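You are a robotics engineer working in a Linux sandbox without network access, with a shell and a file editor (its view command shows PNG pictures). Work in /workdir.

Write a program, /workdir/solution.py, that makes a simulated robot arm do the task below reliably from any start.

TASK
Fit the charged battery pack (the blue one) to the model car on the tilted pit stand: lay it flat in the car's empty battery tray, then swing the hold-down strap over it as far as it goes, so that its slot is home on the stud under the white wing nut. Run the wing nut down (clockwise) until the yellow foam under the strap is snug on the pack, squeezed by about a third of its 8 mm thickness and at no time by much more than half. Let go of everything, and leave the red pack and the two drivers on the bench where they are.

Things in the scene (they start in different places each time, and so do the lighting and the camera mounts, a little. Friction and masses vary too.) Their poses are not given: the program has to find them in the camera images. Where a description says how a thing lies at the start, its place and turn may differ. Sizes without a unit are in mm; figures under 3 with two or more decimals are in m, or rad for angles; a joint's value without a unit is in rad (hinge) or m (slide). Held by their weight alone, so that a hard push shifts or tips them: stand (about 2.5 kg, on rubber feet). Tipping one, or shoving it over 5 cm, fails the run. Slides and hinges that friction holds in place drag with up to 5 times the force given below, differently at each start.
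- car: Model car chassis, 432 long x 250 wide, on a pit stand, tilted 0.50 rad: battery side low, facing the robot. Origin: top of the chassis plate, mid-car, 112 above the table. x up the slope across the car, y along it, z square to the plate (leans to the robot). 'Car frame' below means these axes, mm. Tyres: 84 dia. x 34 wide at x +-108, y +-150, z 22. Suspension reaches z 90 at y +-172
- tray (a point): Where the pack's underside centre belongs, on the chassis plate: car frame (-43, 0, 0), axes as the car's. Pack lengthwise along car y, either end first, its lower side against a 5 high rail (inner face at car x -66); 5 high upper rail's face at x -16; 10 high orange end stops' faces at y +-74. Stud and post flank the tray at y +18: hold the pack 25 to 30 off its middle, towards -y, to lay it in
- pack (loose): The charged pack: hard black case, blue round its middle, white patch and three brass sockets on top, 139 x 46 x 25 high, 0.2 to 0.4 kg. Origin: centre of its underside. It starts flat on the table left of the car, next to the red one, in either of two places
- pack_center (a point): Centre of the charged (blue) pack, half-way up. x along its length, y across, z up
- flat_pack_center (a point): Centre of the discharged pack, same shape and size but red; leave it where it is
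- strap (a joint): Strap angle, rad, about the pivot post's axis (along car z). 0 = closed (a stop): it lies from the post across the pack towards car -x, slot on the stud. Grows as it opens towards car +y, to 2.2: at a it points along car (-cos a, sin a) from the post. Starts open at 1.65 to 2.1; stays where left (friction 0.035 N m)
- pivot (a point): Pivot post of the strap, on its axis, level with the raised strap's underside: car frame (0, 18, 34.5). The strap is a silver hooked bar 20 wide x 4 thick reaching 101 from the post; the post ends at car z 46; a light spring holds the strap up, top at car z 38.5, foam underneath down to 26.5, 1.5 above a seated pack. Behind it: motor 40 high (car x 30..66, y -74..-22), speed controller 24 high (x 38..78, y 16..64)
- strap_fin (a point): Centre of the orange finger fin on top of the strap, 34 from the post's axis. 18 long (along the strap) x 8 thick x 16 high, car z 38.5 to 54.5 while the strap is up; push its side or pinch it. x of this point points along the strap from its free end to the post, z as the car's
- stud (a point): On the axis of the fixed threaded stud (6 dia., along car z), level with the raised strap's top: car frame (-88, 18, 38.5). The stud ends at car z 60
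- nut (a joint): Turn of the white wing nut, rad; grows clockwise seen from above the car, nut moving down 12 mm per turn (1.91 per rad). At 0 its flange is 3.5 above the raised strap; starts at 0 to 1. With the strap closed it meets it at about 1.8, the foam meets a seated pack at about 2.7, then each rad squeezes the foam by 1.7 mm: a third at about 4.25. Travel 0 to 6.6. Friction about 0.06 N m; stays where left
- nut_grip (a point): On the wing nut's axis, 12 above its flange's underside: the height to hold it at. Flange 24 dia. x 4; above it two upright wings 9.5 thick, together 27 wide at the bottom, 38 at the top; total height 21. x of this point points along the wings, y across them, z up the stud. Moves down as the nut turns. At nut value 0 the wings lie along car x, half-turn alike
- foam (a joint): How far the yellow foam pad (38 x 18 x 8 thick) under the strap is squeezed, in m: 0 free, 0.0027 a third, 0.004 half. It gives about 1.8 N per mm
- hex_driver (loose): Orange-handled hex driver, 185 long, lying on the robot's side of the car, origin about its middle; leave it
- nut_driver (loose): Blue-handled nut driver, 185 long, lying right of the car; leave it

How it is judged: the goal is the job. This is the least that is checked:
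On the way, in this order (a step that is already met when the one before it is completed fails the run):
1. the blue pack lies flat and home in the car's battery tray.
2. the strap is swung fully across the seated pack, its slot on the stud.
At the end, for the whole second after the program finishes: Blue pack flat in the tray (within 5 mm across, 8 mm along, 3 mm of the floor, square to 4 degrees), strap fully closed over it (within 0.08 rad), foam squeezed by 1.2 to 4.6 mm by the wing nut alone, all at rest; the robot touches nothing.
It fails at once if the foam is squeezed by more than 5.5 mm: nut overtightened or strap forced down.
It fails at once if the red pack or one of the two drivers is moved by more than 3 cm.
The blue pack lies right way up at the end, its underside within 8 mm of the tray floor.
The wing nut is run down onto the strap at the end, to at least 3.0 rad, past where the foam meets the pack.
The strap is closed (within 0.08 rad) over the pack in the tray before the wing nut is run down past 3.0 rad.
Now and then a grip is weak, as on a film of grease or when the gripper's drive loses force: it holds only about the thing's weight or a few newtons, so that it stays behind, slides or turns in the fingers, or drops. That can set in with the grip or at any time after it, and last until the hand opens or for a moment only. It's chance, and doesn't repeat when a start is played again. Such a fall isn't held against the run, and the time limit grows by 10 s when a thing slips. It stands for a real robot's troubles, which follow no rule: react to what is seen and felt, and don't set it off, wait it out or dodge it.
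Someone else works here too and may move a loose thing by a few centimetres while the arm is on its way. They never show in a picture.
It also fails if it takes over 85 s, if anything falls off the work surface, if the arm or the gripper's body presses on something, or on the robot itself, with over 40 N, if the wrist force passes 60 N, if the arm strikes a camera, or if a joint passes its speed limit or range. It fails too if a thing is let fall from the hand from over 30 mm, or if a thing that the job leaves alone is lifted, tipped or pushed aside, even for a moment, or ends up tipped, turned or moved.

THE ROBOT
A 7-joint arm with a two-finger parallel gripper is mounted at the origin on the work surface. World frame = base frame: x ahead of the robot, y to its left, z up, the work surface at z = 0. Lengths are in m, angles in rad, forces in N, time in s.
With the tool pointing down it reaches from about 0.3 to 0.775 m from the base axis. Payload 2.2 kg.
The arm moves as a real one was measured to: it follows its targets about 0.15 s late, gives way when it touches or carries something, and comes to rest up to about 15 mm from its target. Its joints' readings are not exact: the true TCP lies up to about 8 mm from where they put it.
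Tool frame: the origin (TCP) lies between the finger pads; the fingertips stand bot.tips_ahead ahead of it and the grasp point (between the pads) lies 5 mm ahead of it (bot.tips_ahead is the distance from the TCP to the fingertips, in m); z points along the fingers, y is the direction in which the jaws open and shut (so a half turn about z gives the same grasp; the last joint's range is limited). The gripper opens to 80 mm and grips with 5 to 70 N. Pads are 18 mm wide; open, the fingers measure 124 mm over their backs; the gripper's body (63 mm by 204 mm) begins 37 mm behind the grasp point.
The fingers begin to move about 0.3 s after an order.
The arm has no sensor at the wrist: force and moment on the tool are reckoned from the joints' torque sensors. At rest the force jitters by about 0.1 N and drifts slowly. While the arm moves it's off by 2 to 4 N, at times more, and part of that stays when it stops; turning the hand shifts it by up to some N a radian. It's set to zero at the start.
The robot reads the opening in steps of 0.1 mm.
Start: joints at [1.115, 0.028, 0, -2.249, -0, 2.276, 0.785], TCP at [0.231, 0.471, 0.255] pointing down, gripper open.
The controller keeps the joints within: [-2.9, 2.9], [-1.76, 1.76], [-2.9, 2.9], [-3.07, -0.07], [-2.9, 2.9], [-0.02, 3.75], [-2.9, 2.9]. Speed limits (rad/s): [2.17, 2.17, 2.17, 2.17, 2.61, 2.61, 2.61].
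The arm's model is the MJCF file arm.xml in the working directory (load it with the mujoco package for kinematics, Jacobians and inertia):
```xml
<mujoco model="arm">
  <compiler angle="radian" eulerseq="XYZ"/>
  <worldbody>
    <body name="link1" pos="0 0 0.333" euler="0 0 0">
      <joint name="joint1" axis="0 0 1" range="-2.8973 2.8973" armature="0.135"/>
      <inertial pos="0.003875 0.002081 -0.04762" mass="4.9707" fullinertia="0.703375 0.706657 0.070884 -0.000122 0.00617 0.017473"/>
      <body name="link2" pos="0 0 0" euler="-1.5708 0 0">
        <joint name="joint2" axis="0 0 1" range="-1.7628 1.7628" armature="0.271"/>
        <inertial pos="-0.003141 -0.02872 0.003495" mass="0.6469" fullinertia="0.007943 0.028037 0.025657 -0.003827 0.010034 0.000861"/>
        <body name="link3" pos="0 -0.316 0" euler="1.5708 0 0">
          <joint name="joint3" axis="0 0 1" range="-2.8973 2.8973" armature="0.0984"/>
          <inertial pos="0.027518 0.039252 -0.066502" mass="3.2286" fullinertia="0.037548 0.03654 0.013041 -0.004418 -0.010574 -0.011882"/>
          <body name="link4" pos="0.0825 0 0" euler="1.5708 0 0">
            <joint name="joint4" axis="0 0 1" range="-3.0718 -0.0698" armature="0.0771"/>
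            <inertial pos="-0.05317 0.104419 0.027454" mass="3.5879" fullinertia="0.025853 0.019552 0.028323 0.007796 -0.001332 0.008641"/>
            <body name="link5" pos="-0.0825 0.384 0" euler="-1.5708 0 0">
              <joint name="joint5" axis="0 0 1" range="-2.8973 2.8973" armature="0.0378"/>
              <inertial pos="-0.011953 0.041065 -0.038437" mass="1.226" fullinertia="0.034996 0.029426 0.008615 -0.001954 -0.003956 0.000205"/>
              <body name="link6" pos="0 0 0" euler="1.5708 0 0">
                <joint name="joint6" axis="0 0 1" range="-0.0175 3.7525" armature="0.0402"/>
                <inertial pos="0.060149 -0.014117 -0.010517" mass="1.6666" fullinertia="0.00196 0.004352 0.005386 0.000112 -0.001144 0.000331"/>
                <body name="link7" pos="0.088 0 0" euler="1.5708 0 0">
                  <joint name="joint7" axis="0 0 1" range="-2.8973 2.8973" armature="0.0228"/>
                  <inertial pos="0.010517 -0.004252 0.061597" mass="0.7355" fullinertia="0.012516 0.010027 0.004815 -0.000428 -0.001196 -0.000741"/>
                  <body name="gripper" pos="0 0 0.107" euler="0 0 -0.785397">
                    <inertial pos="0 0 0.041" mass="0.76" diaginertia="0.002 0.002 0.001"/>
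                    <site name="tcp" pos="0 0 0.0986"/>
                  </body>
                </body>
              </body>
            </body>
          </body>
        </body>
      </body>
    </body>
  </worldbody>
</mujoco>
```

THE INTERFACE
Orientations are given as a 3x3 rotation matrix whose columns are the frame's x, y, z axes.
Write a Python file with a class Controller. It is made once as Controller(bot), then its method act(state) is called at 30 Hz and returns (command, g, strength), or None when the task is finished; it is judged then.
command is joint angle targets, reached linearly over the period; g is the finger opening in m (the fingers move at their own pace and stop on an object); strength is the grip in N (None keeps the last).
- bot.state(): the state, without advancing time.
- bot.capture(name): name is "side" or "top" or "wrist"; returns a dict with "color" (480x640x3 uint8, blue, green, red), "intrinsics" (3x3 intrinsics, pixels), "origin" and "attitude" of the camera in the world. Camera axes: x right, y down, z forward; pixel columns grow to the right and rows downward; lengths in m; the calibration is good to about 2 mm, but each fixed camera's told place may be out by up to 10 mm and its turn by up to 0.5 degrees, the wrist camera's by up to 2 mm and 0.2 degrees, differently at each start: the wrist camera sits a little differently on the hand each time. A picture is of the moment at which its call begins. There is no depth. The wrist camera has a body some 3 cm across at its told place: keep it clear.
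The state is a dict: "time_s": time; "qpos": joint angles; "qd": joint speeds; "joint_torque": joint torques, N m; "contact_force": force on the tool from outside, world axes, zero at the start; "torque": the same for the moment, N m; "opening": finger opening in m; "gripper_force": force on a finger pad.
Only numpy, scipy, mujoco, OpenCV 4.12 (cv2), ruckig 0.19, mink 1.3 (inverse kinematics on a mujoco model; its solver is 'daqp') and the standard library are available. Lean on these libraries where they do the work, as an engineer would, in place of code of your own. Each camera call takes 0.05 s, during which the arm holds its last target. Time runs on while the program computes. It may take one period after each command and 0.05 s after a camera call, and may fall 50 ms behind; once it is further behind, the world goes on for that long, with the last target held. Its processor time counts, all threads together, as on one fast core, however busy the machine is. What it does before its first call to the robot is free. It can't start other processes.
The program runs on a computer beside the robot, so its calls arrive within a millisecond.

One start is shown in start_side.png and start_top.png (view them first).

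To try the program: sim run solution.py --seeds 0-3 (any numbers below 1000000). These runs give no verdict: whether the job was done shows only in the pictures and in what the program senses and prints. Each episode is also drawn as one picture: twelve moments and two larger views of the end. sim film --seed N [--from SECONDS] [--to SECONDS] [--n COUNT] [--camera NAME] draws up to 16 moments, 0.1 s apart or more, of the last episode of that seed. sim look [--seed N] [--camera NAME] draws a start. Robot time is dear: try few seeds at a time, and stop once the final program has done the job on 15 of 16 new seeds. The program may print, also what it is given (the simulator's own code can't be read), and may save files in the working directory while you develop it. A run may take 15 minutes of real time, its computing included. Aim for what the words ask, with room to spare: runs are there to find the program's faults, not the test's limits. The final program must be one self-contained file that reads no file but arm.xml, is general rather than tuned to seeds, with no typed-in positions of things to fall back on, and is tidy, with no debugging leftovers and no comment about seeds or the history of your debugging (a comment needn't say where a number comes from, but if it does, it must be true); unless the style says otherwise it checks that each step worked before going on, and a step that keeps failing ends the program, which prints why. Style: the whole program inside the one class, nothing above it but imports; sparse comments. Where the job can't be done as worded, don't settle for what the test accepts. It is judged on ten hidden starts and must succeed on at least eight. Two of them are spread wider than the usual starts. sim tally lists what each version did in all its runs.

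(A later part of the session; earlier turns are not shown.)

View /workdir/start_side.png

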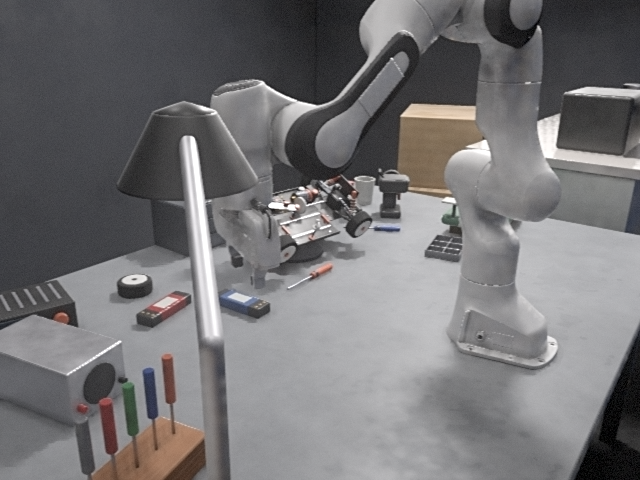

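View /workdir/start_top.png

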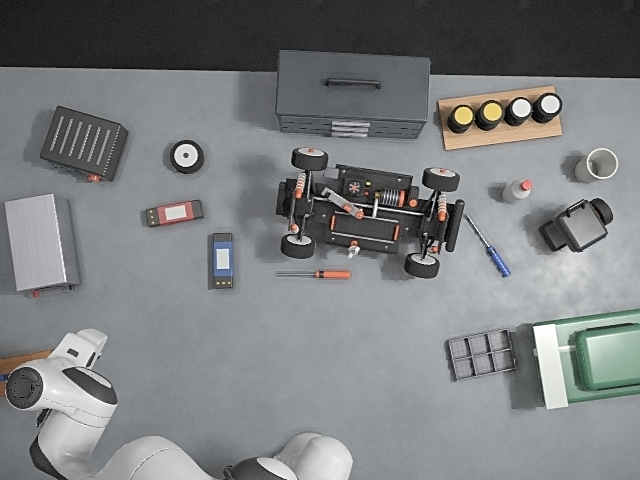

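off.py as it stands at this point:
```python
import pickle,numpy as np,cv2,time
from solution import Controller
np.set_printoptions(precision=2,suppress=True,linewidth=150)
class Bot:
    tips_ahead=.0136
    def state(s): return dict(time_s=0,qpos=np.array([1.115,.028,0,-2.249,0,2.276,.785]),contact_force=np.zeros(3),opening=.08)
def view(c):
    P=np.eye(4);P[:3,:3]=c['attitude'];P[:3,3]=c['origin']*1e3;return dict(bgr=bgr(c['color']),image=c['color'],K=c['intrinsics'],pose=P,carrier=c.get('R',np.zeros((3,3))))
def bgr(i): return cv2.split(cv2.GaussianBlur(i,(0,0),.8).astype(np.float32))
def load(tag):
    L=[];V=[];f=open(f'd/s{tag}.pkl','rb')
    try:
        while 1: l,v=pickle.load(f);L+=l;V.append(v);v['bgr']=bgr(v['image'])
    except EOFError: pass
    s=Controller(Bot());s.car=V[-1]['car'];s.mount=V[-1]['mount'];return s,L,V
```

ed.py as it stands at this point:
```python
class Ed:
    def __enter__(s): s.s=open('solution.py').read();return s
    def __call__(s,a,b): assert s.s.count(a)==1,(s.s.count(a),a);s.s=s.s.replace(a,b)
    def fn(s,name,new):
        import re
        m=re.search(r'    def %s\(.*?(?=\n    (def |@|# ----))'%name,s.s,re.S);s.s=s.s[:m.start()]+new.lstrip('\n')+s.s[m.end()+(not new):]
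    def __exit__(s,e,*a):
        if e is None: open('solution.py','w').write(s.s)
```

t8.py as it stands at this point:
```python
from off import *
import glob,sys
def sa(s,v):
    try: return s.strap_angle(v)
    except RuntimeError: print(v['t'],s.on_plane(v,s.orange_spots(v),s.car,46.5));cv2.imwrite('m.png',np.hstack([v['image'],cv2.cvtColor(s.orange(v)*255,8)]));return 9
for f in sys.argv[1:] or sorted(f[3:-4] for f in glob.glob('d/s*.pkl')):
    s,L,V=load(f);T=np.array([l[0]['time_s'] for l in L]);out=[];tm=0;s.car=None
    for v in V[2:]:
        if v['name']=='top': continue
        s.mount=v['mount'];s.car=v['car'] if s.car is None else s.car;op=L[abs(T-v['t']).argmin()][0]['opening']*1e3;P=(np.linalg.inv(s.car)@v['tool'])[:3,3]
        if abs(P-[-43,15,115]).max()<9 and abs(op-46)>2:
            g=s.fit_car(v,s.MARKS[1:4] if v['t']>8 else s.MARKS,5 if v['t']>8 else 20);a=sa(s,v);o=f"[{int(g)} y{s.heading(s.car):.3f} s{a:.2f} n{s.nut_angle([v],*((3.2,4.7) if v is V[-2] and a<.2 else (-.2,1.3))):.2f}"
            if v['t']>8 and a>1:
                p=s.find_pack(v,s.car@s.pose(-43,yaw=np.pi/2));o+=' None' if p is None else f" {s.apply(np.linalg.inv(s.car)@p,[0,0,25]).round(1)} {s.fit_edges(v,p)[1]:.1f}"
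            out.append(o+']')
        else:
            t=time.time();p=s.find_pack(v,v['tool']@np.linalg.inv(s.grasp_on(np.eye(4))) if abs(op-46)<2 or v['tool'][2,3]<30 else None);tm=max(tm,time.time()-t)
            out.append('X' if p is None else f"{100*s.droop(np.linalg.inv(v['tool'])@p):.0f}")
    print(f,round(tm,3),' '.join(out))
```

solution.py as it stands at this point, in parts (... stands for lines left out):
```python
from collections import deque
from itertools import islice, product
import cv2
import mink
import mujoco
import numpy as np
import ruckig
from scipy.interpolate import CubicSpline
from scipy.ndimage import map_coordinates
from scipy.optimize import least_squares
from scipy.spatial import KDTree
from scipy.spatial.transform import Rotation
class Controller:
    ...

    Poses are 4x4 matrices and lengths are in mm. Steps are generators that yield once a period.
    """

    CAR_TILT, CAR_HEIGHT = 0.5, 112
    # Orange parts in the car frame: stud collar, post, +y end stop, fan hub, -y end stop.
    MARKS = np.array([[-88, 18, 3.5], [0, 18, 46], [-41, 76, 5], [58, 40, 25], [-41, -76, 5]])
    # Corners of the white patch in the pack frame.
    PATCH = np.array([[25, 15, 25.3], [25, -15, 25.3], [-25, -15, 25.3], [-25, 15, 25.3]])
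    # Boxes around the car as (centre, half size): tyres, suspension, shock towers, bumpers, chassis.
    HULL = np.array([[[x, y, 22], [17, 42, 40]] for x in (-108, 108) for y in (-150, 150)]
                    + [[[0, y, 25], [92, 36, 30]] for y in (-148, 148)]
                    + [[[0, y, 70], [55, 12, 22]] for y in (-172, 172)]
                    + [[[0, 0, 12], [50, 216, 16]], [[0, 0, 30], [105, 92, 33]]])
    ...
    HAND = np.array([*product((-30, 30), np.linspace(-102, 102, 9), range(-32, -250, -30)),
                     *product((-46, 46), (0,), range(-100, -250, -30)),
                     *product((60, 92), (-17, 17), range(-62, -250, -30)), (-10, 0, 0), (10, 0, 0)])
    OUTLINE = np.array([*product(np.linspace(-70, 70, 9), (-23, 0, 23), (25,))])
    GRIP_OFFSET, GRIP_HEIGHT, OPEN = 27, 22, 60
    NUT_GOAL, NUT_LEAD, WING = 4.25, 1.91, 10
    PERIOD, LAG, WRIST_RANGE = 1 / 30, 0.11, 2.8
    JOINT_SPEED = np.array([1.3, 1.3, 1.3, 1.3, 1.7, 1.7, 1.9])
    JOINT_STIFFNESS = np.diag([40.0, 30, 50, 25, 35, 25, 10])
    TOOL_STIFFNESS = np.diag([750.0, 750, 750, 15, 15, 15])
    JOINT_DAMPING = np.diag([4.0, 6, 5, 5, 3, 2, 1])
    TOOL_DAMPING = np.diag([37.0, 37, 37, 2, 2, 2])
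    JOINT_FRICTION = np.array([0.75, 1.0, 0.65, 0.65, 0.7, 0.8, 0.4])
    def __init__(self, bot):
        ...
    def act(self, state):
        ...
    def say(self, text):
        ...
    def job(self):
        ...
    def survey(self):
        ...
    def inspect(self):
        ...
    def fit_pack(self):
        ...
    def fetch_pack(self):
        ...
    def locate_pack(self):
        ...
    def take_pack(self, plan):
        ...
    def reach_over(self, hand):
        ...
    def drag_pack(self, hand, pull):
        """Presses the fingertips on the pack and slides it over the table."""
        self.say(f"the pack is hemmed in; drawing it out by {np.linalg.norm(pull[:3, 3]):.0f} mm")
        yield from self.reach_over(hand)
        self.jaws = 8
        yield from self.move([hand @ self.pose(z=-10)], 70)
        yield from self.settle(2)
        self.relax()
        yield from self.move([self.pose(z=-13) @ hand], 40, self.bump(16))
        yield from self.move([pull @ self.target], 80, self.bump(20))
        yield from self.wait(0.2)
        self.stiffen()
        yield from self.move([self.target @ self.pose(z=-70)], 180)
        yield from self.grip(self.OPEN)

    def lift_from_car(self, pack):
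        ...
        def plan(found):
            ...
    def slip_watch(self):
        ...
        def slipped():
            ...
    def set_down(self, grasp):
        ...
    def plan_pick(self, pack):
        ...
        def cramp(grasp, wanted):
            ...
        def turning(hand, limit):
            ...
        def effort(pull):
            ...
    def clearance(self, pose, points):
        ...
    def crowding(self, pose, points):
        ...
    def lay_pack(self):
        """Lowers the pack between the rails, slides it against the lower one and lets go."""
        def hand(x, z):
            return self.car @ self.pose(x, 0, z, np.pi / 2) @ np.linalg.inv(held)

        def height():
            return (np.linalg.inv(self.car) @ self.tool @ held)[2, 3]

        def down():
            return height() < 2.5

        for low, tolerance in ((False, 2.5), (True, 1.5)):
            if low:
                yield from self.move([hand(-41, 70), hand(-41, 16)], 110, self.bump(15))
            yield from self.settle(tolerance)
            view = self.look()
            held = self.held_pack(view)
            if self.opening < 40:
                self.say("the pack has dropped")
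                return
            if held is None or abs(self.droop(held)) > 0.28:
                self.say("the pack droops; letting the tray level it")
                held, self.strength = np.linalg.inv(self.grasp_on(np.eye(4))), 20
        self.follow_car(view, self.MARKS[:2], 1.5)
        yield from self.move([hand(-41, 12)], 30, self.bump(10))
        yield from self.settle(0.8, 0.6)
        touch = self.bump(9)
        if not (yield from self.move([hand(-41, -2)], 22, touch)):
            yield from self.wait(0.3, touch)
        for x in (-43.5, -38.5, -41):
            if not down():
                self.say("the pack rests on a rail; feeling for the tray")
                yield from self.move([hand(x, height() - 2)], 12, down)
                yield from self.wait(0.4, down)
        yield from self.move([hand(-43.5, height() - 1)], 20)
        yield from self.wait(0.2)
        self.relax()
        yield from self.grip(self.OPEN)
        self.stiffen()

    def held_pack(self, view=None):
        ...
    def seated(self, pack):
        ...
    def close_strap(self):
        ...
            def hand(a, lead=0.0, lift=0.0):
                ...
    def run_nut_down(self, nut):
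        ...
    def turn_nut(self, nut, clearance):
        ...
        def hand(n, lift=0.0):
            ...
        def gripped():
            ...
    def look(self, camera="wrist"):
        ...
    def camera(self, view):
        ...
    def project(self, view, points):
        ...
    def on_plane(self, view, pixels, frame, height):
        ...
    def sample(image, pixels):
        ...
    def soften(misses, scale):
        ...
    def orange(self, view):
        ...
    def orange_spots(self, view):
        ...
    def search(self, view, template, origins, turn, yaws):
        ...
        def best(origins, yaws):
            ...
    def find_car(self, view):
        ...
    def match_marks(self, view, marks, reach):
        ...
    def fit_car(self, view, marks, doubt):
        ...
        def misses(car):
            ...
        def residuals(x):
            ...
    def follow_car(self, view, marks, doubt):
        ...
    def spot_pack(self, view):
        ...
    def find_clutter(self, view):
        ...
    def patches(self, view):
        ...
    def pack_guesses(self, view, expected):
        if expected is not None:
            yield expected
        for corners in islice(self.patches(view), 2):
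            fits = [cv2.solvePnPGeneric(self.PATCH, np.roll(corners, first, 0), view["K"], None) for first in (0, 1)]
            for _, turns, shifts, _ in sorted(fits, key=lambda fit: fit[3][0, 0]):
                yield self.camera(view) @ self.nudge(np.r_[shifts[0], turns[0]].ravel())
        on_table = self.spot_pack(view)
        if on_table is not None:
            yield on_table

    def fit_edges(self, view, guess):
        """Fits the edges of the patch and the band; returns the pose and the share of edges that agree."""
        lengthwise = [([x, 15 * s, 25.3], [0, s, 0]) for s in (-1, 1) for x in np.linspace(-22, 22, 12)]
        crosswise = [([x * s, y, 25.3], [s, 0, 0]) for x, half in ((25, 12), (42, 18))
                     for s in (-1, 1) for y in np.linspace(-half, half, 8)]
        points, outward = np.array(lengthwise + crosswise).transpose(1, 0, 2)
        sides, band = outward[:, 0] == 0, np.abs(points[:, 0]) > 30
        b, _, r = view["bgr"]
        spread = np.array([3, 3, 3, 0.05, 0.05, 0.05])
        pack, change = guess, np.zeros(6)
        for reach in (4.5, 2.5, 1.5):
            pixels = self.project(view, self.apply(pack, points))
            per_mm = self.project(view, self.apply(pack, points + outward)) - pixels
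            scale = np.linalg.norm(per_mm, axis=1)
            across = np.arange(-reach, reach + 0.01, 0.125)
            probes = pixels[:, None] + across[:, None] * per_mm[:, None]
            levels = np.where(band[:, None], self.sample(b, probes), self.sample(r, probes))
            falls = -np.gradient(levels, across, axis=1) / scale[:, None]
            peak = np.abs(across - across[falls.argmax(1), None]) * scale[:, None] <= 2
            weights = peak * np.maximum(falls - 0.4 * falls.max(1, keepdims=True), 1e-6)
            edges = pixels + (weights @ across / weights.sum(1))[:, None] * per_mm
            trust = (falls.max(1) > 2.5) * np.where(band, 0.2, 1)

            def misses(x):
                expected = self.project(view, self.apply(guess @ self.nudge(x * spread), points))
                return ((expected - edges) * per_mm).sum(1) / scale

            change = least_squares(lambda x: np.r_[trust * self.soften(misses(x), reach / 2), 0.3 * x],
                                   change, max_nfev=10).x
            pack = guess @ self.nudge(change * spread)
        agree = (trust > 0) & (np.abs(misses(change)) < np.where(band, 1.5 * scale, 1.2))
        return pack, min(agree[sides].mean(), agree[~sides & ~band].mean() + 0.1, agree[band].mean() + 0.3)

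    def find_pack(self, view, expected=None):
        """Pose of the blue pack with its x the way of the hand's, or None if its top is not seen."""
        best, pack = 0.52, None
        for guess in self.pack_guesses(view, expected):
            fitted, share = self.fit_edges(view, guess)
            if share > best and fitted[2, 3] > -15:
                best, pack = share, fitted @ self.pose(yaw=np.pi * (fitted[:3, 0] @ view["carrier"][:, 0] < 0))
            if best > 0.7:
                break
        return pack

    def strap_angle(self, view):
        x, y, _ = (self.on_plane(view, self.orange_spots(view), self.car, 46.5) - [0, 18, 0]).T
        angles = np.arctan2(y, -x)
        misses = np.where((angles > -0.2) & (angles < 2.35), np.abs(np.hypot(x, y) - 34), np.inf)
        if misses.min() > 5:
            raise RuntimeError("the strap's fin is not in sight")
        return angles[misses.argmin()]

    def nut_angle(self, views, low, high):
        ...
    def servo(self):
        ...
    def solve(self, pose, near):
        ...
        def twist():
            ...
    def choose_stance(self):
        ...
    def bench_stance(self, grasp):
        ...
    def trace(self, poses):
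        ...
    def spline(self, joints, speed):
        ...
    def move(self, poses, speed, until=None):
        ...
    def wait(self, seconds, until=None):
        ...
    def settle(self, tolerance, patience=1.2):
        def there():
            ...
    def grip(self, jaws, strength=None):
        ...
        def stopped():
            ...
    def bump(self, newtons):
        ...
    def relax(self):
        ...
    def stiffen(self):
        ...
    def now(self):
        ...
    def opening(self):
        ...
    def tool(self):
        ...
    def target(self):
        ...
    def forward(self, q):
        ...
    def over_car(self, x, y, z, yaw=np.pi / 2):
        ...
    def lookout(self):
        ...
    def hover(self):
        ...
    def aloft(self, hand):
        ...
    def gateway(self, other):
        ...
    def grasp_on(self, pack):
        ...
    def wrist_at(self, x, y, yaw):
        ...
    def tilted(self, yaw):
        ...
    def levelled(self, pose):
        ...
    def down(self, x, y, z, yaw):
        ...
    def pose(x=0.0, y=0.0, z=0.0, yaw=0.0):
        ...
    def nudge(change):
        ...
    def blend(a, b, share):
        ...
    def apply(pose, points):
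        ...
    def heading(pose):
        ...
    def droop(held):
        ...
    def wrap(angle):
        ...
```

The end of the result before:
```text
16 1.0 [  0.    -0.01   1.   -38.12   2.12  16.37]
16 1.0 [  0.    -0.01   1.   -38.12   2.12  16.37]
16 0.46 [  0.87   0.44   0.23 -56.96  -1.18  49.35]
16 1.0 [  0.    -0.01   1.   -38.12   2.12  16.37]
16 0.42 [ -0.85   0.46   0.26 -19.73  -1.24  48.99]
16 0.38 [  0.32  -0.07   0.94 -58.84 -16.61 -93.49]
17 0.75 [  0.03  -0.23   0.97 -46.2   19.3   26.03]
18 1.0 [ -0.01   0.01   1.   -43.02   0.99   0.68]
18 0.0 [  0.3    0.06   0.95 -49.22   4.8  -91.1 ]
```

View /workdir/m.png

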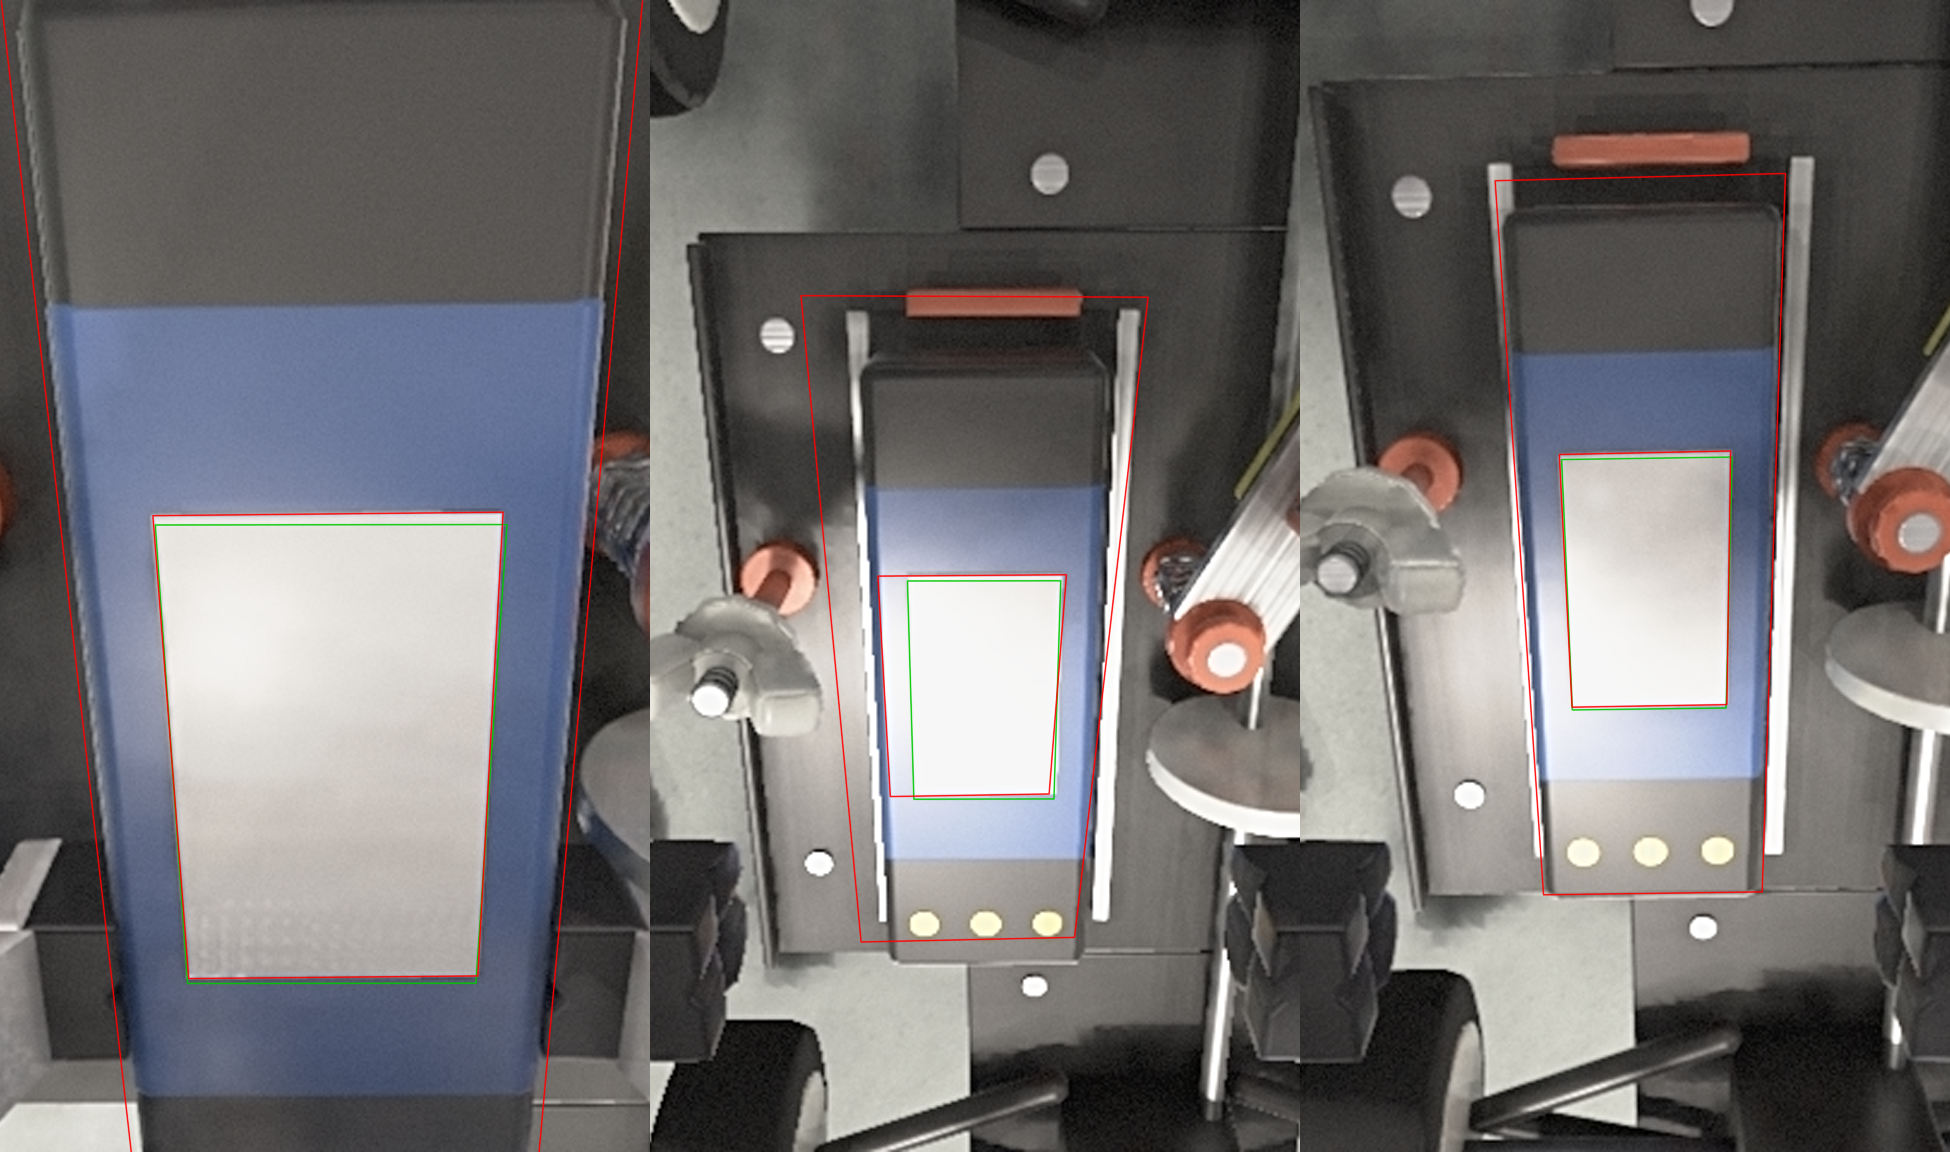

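```bash
cd /workdir; cat > t13.py <<'E'
from off import *
I=[]
for tag in (35050,36674,36968,39214,39390,37855):
    s,L,V=load(tag);v=V[5];s.mount=v['mount'];p=s.find_pack(v)
    g=np.stack(np.meshgrid(np.arange(-85,85,.125),np.arange(-15,15,.125),[24]),-1)[:,:,0]
    im=cv2.remap(v['image'],np.float32(s.project(v,s.apply(p,g))),None,cv2.INTER_CUBIC)
    for x in (-75,-70,-65,-60,60,65,70,75): cv2.line(im,(int((x+85)*8),0),(int((x+85)*8),60),(0,255,0))
    I.append(im)
cv2.imwrite('m.png',np.vstack(I))
E
python t13.py
```

View /workdir/m.png

```text
Traceback (most recent call last):
  File "/workdir/t13.py", line 4, in <module>
    s,L,V=load(tag);v=V[5];s.mount=v['mount'];p=s.find_pack(v)
                      ~^^^
IndexError: list index out of range
```

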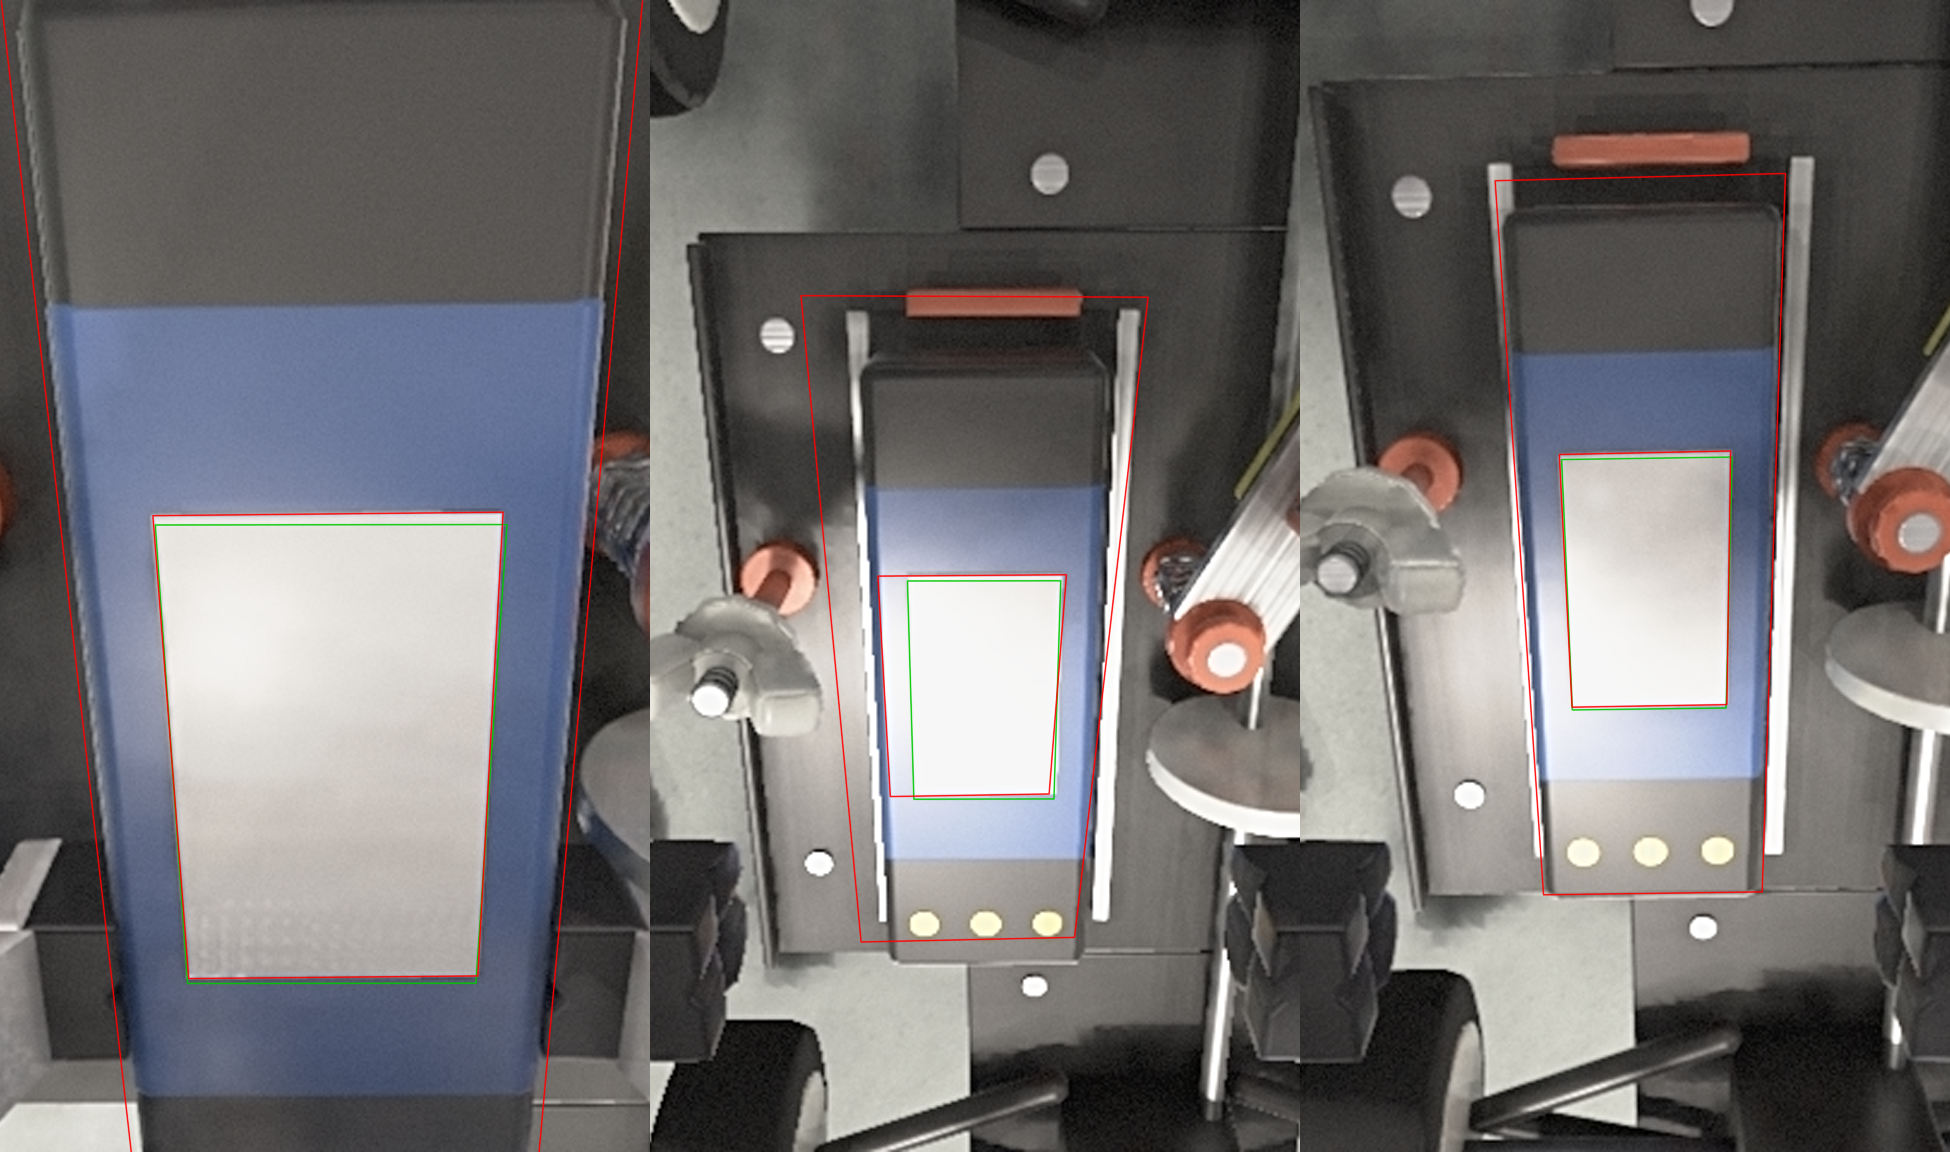

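```bash
cd /workdir; sed -i 's/(35050,36674,36968,39214,39390,37855)/(35050,35658,36968,38865,39390,37855)/; s/v=V\[5\]/v=V[4]/' t13.py; python t13.py
```

View /workdir/m.png

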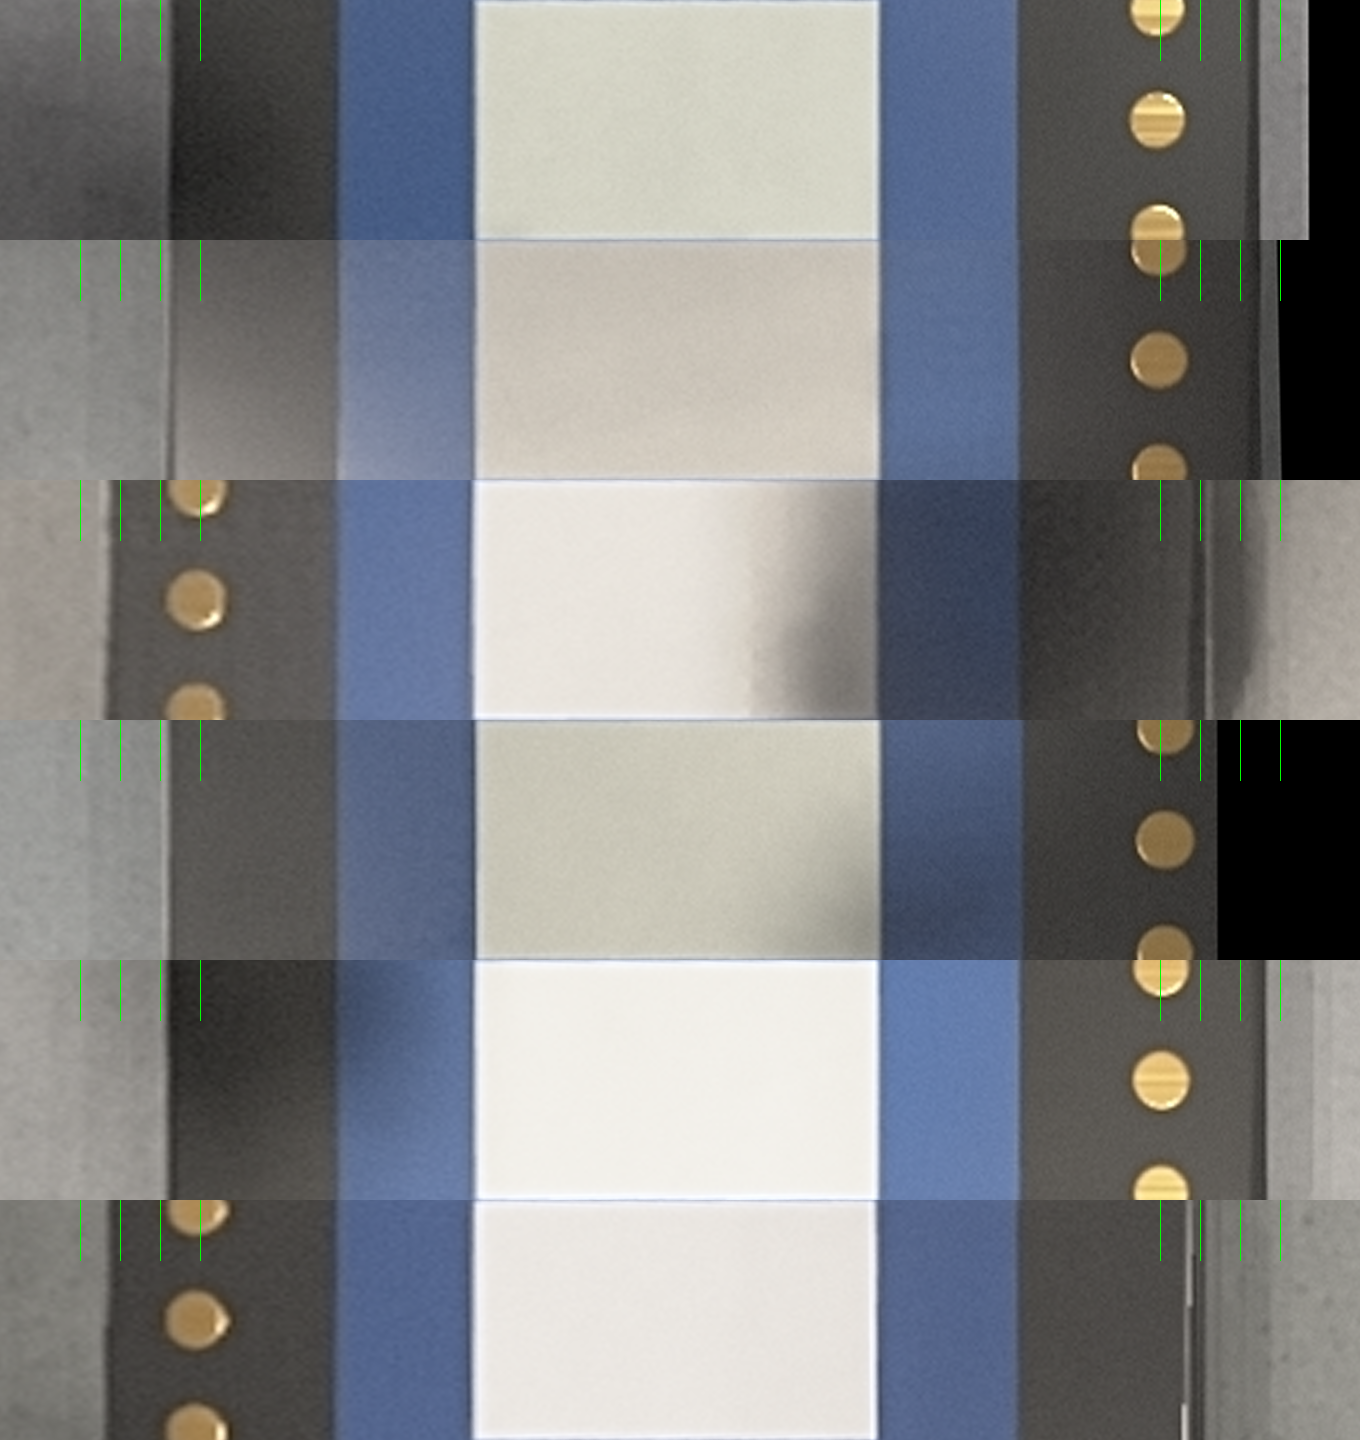

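```bash
cd /workdir; python - <<'E'
from ed import Ed
with Ed() as r:
    r("# Corners of the white patch in the pack frame.","# Corners of the pack's white patch, from the point of the underside below its centre.")
    r("""        if expected is not None:
            yield expected""","""        if expected is not None:
            yield expected @ self.pose(-self.off_centre(view, expected))""")
    r("""            if best > 0.7:
                break
        return pack
""","""            if best > 0.7:
                break
        return None if pack is None else pack @ self.pose(self.off_centre(view, pack))

    def off_centre(self, view, pack):
        \"\"\"How far along x the pack's middle is from the patch's: 4 mm towards the brass sockets.\"\"\"
        b, _, r = view["bgr"]
        probes = np.reshape([*product((55, 58, 61, -55, -58, -61), (-14, -7, 0, 7, 14), (25.5,))], (2, 3, 5, 3))
        yellow = self.sample(r - b, self.project(view, self.apply(pack, probes)))
        ahead, behind = (yellow[..., ::2].mean(2) - yellow[..., 1::2].mean(2)).max(1)
        return 4 if ahead > max(behind, 8) else -4
""")
    r("for reach in (4.5, 2.5, 1.5):","for reach in (4, 2, 1.5):")
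    r("trust = (falls.max(1) > 2.5) *","distinct = falls.max(1) > np.maximum(2.5, 1.3 * falls[:, [0, -1]].max(1))\n            trust = distinct *")
    r("""        for x in (-43.5, -38.5, -41):
            if not down():
                self.say("the pack rests on a rail; feeling for the tray")
                yield from self.move([hand(x, height() - 2)], 12, down)""","""        for x, y in ((-43.5, 3), (-38.5, -3), (-41, 0)):
            if not down():
                self.say("the pack rests on the tray's rim; feeling for the floor")
                yield from self.move([hand(x, height() - 2, y)], 15, down)""")
    r("""        def hand(x, z):
            return self.car @ self.pose(x, 0, z,""","""        def hand(x, z, y=0):
            return self.car @ self.pose(x, y, z,""")
    r("self.pose(z=-13) @ hand], 40, self.bump(16)","self.pose(z=-17) @ hand], 45, self.bump(16)")
E
rm d/s39214.pkl d/s37716.pkl d/s35471.pkl d/s36674.pkl; sed -i "s/:.0f}\")/:.0f}\"+'+-'[s.off_centre(v,p)<0])/" t8.py; python t8.py; python - <<'E'
from off import *
for tag in (39235,37259,39104,36157,37655):
    s,L,V=load(tag);print(tag,[(round(v['t'],1),np.r_[p[:2,3],s.heading(p)]) for v in V[4:7] if (p:=s.find_pack(v)) is not None])
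    if tag==39235:
        for l in L[::6]:
            if 8<l[0]['time_s']<13: print(round(l[0]['time_s'],1),l[3][:3,3],l[4][:3,3],l[3][2,2].round(2),l[0]['contact_force'],l[0]['opening'])
E
```

```text
35050 0.032 [1 y-0.133 s2.07 n0.30] -0+ 0+ 1+ 0+ 1+ 1+ 1+ 1+ 1+ 1+ 1+ 1+ [1 y-0.135 s2.08 n0.28 [-43.    3.7  27.2] 0.1] [1 y-0.136 s2.08 n0.28 [-42.9   3.7  27. ] 0.2] [1 y-0.134 s-0.02 n0.30] [1 y-0.135 s0.04 n4.22]
35658 0.018 [1 y-0.186 s1.84 n0.60] -0+ -0+ 1+ 0+ 1+ 0+ 0+ 1+ 1+ 1+ 1+ 1+ [1 y-0.193 s1.84 n0.52 [-43.3   6.   32.8] 1.0] -7+ -7+ -7+ -7+ -6+ [1 y-0.188 s1.85 n0.58 [-43.4   5.5  28.4] 0.2] [1 y-0.188 s1.85 n0.56 [-43.5   5.5  28.5] 0.2] [1 y-0.188 s-0.04 n0.58] [1 y-0.184 s-0.03 n0.66] [1 y-0.191 s0.02 n4.28]
36157 0.08 [1 y-0.213 s2.10 n0.16] 1- 1- 1- 1- 1- 1- 1- 1- 1- 1- 1- 1- 1- [1 y-0.216 s2.09 n0.14 [-42.6  -2.4  25.9] 0.6] X [1 y-0.217 s2.09 n0.16 [-42.7  -2.1  26.6] 0.6] X [1 y-0.214 s2.09 n0.20 [-42.5  -2.3  25.9] 0.8] X [1 y-0.215 s2.09 n0.18 [-42.7  -2.   26.5] 0.1]
36968 0.032 [1 y0.074 s2.08 n0.70] 0- 0- 0- -0- 1- 1- 0- -0- 0- 0- 0- 0- [1 y0.073 s2.08 n0.72 [-42.7  -4.5  25. ] 0.1] [1 y0.071 s2.08 n0.72 [-42.6  -4.5  24.9] 0.2] [1 y0.071 s-0.02 n0.72] [1 y0.072 s0.04 n4.24]
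37259 0.131 [1 y-0.102 s2.00 n0.56] X X 1- 2- 2- 3- 2- 2- 2- 3- 3- 3- 3- [1 y-0.106 s2.02 n0.56 [-42.9  -4.5  24.9] 0.1] [1 y-0.107 s2.02 n0.56 [-42.9  -4.5  25.1] 0.1] [1 y-0.104 s-0.02 n0.58] [1 y-0.105 s0.04 n1.04] [1 y-0.105 s0.03 n4.24]
37655 0.016 [1 y0.034 s1.90 n0.58] -3+ -0- -3+ -1+ -2+ -1+ -2+ -2+ -2+ -2+ -1+ -1+ -1+ -1+ -1+ [1 y0.033 s1.91 n0.60 [-43.    4.3  27.4] 0.1] [1 y0.032 s1.91 n0.60 [-43.    4.3  27.5] 0.1] [1 y0.036 s0.00 n0.54] [1 y0.033 s0.05 n4.22]
37855 0.032 [1 y-0.191 s1.91 n1.04] 1- -1+ -0+ 0+ -0+ -0+ -0+ 0+ -0+ -0+ 0+ 0+ [1 y-0.188 s1.90 n1.02 [-43.2   4.5  25.7] 1.0] [1 y-0.187 s1.90 n1.04 [-43.1   4.5  25.4] 0.1] [1 y-0.186 s-0.01 n0.92] [1 y-0.188 s0.05 n4.22]
38865 0.097 [1 y0.077 s1.87 n0.84] 2+ 2+ 2+ 2+ 2+ 2+ 2+ 2+ 1+ 3+ 3+ 3+ 3+ [1 y0.079 s1.85 n0.90 [-43.1   2.6  23.7] 0.7] X [1 y0.079 s1.85 n0.88 [-43.2   2.5  23.7] 0.6] X [1 y0.080 s1.86 n0.88 [-43.1   2.5  23.6] 0.6] X [1 y0.082 s1.86 n0.88 [-43.2   2.5  23.2] 0.6]
39104 0.036 [1 y0.117 s1.99 n0.18] 1+ -12- -2- -1- -0- -0- -0- -0- 0- 0- 0- 0- 0- 0- 0- 0- [1 y0.111 s1.99 n0.14 [-42.9  -4.   26.5] 0.1] [1 y0.111 s1.99 n0.16 [-42.8  -4.   26.4] 0.1] [1 y0.110 s-0.04 n0.16] [1 y0.111 s0.01 n0.28] [1 y0.110 s0.03 n4.24]
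39235 0.089 [1 y-0.201 s2.01 n0.24] -25- -17- -11- -2+ -2+ -2+ -1+ -1+ -2+ -1+ -2+ -1+ -1+ -1+ -1+ [1 y-0.203 s2.02 n0.24 [-43.    4.9  27.2] 1.0] [1 y-0.204 s2.02 n0.24 [-43.    5.   27.2] 1.0] [1 y-0.204 s-0.01 n0.24] [1 y-0.203 s0.04 n-0.20] [1 y-0.204 s0.07 n4.24]
39390 0.032 [1 y-0.164 s1.74 n0.50] 2+ 2+ 2+ 2+ 3+ 3+ 3+ 2+ 2+ 2+ 2+ 2+ [1 y-0.159 s1.73 n0.50 [-43.3   4.8  26.1] 1.0] [1 y-0.158 s1.74 n0.50 [-43.3   4.7  26. ] 0.7] [1 y-0.160 s-0.01 n0.52] [1 y-0.157 s0.05 n4.28]
39235 [(6.7, array([620.72, 219.82,   1.96])), (14.0, array([616.64, 204.08,   2.05])), (21.6, array([646.78, 284.5 ,   2.  ]))]
8.0 [625.92 238.06  93.58] [624.84 237.1   90.23] -0.96 [ 0.28  0.6  -1.62] 0.060032
8.2 [623.1  235.37  87.55] [623.57 234.11  79.75] -0.95 [ 0.08  1.04 -2.31] 0.047599999999999996
8.4 [621.65 232.3   75.6 ] [622.36 231.22  69.59] -0.95 [-0.37  0.62 -3.28] 0.027664
8.6 [622.48 230.58  66.68] [621.92 230.19  65.99] -0.96 [ 0.92  2.37 -2.43] 0.009632
8.8 [622.36 230.48  65.82] [621.91 230.16  65.9 ] -0.96 [ 0.43  2.18 -2.21] 0.008064
9.0 [622.37 230.48  65.82] [621.91 230.16  65.87] -0.96 [ 0.36  2.47 -2.04] 0.007952
9.2 [622.37 230.48  65.82] [621.82 229.94  64.05] -0.96 [ 0.22  2.29 -2.31] 0.007952
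9.4 [621.49 229.78  63.17] [621.51 229.2   57.96] -0.96 [ 0.48  2.22 -2.21] 0.007952
9.6 [620.74 228.16  55.66] [621.11 228.26  50.18] -0.95 [ 0.33  2.9  -0.66] 0.007952
9.8 [620.26 227.21  48.19] [620.83 227.6   44.66] -0.95 [ 1.11  2.57 -1.02] 0.007952
10.0 [620.09 227.12  45.  ] [620.76 227.44  43.35] -0.95 [ 2.04  1.64 -1.41] 0.007952
10.2 [620.09 227.12  44.92] [621.05 227.82  43.34] -0.95 [ 2.08  1.63 -1.39] 0.007952
10.4 [620.71 227.6   44.72] [624.87 233.01  43.34] -0.95 [ 1.49  1.43 -1.34] 0.007952
10.6 [628.05 235.66  44.17] [633.23 244.61  43.34] -0.96 [ 1.05  1.7  -1.8 ] 0.007952
10.8 [637.45 248.68  44.15] [642.58 257.49  43.34] -0.96 [-0.32  2.29 -3.49] 0.007952
11.0 [646.92 261.26  44.47] [651.84 270.13  43.34] -0.96 [ 1.46  0.93 -1.88] 0.007952
11.2 [655.88 273.04  44.5 ] [657.85 278.4   43.34] -0.96 [ 0.54  0.51 -1.2 ] 0.007952
11.4 [660.6  278.21  44.51] [658.97 280.02  43.34] -0.96 [ 1.59  2.   -1.38] 0.007952
11.6 [660.93 278.44  44.57] [658.97 280.02  43.34] -0.96 [ 1.02  1.94 -1.3 ] 0.007952
11.8 [660.93 278.44  44.57] [661.15 279.01  46.54] -0.96 [ 1.23  1.82 -1.11] 0.007952
12.0 [663.85 280.9   50.12] [662.84 283.78  63.29] -0.96 [ 0.9   1.93 -1.26] 0.007952
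12.2 [666.24 287.67  76.15] [665.61 291.57  90.6 ] -0.96 [ 2.    0.67 -0.93] 0.007952
12.4 [667.31 294.8  102.89] [667.51 296.8  108.9 ] -0.96 [ 1.64  2.13 -1.35] 0.007952
12.6 [668.76 296.65 108.88] [667.76 297.55 111.57] -0.96 [ 0.9   0.65 -3.32] 0.007952
12.8 [668.9  296.89 109.95] [667.76 297.55 111.57] -0.96 [ 0.33  0.88 -2.7 ] 0.007952
37259 [(15.0, array([542.23, 359.14,   1.64]))]
39104 [(7.8, array([544.69, 204.63,  -2.96])), (15.2, array([550.95, 289.78,   0.2 ])), (16.6, array([549.79, 290.26,   0.2 ]))]
36157 [(6.3, array([386.8 , 191.35,   2.59])), (13.0, array([351.57, 234.67,   2.39])), (14.2, array([351.09, 234.05,   2.39]))]
37655 [(6.5, array([632.87, 323.81,  -0.83])), (16.1, array([644.41, 351.93,   2.3 ])), (20.2, array([645.25, 347.14,  -0.83]))]
```

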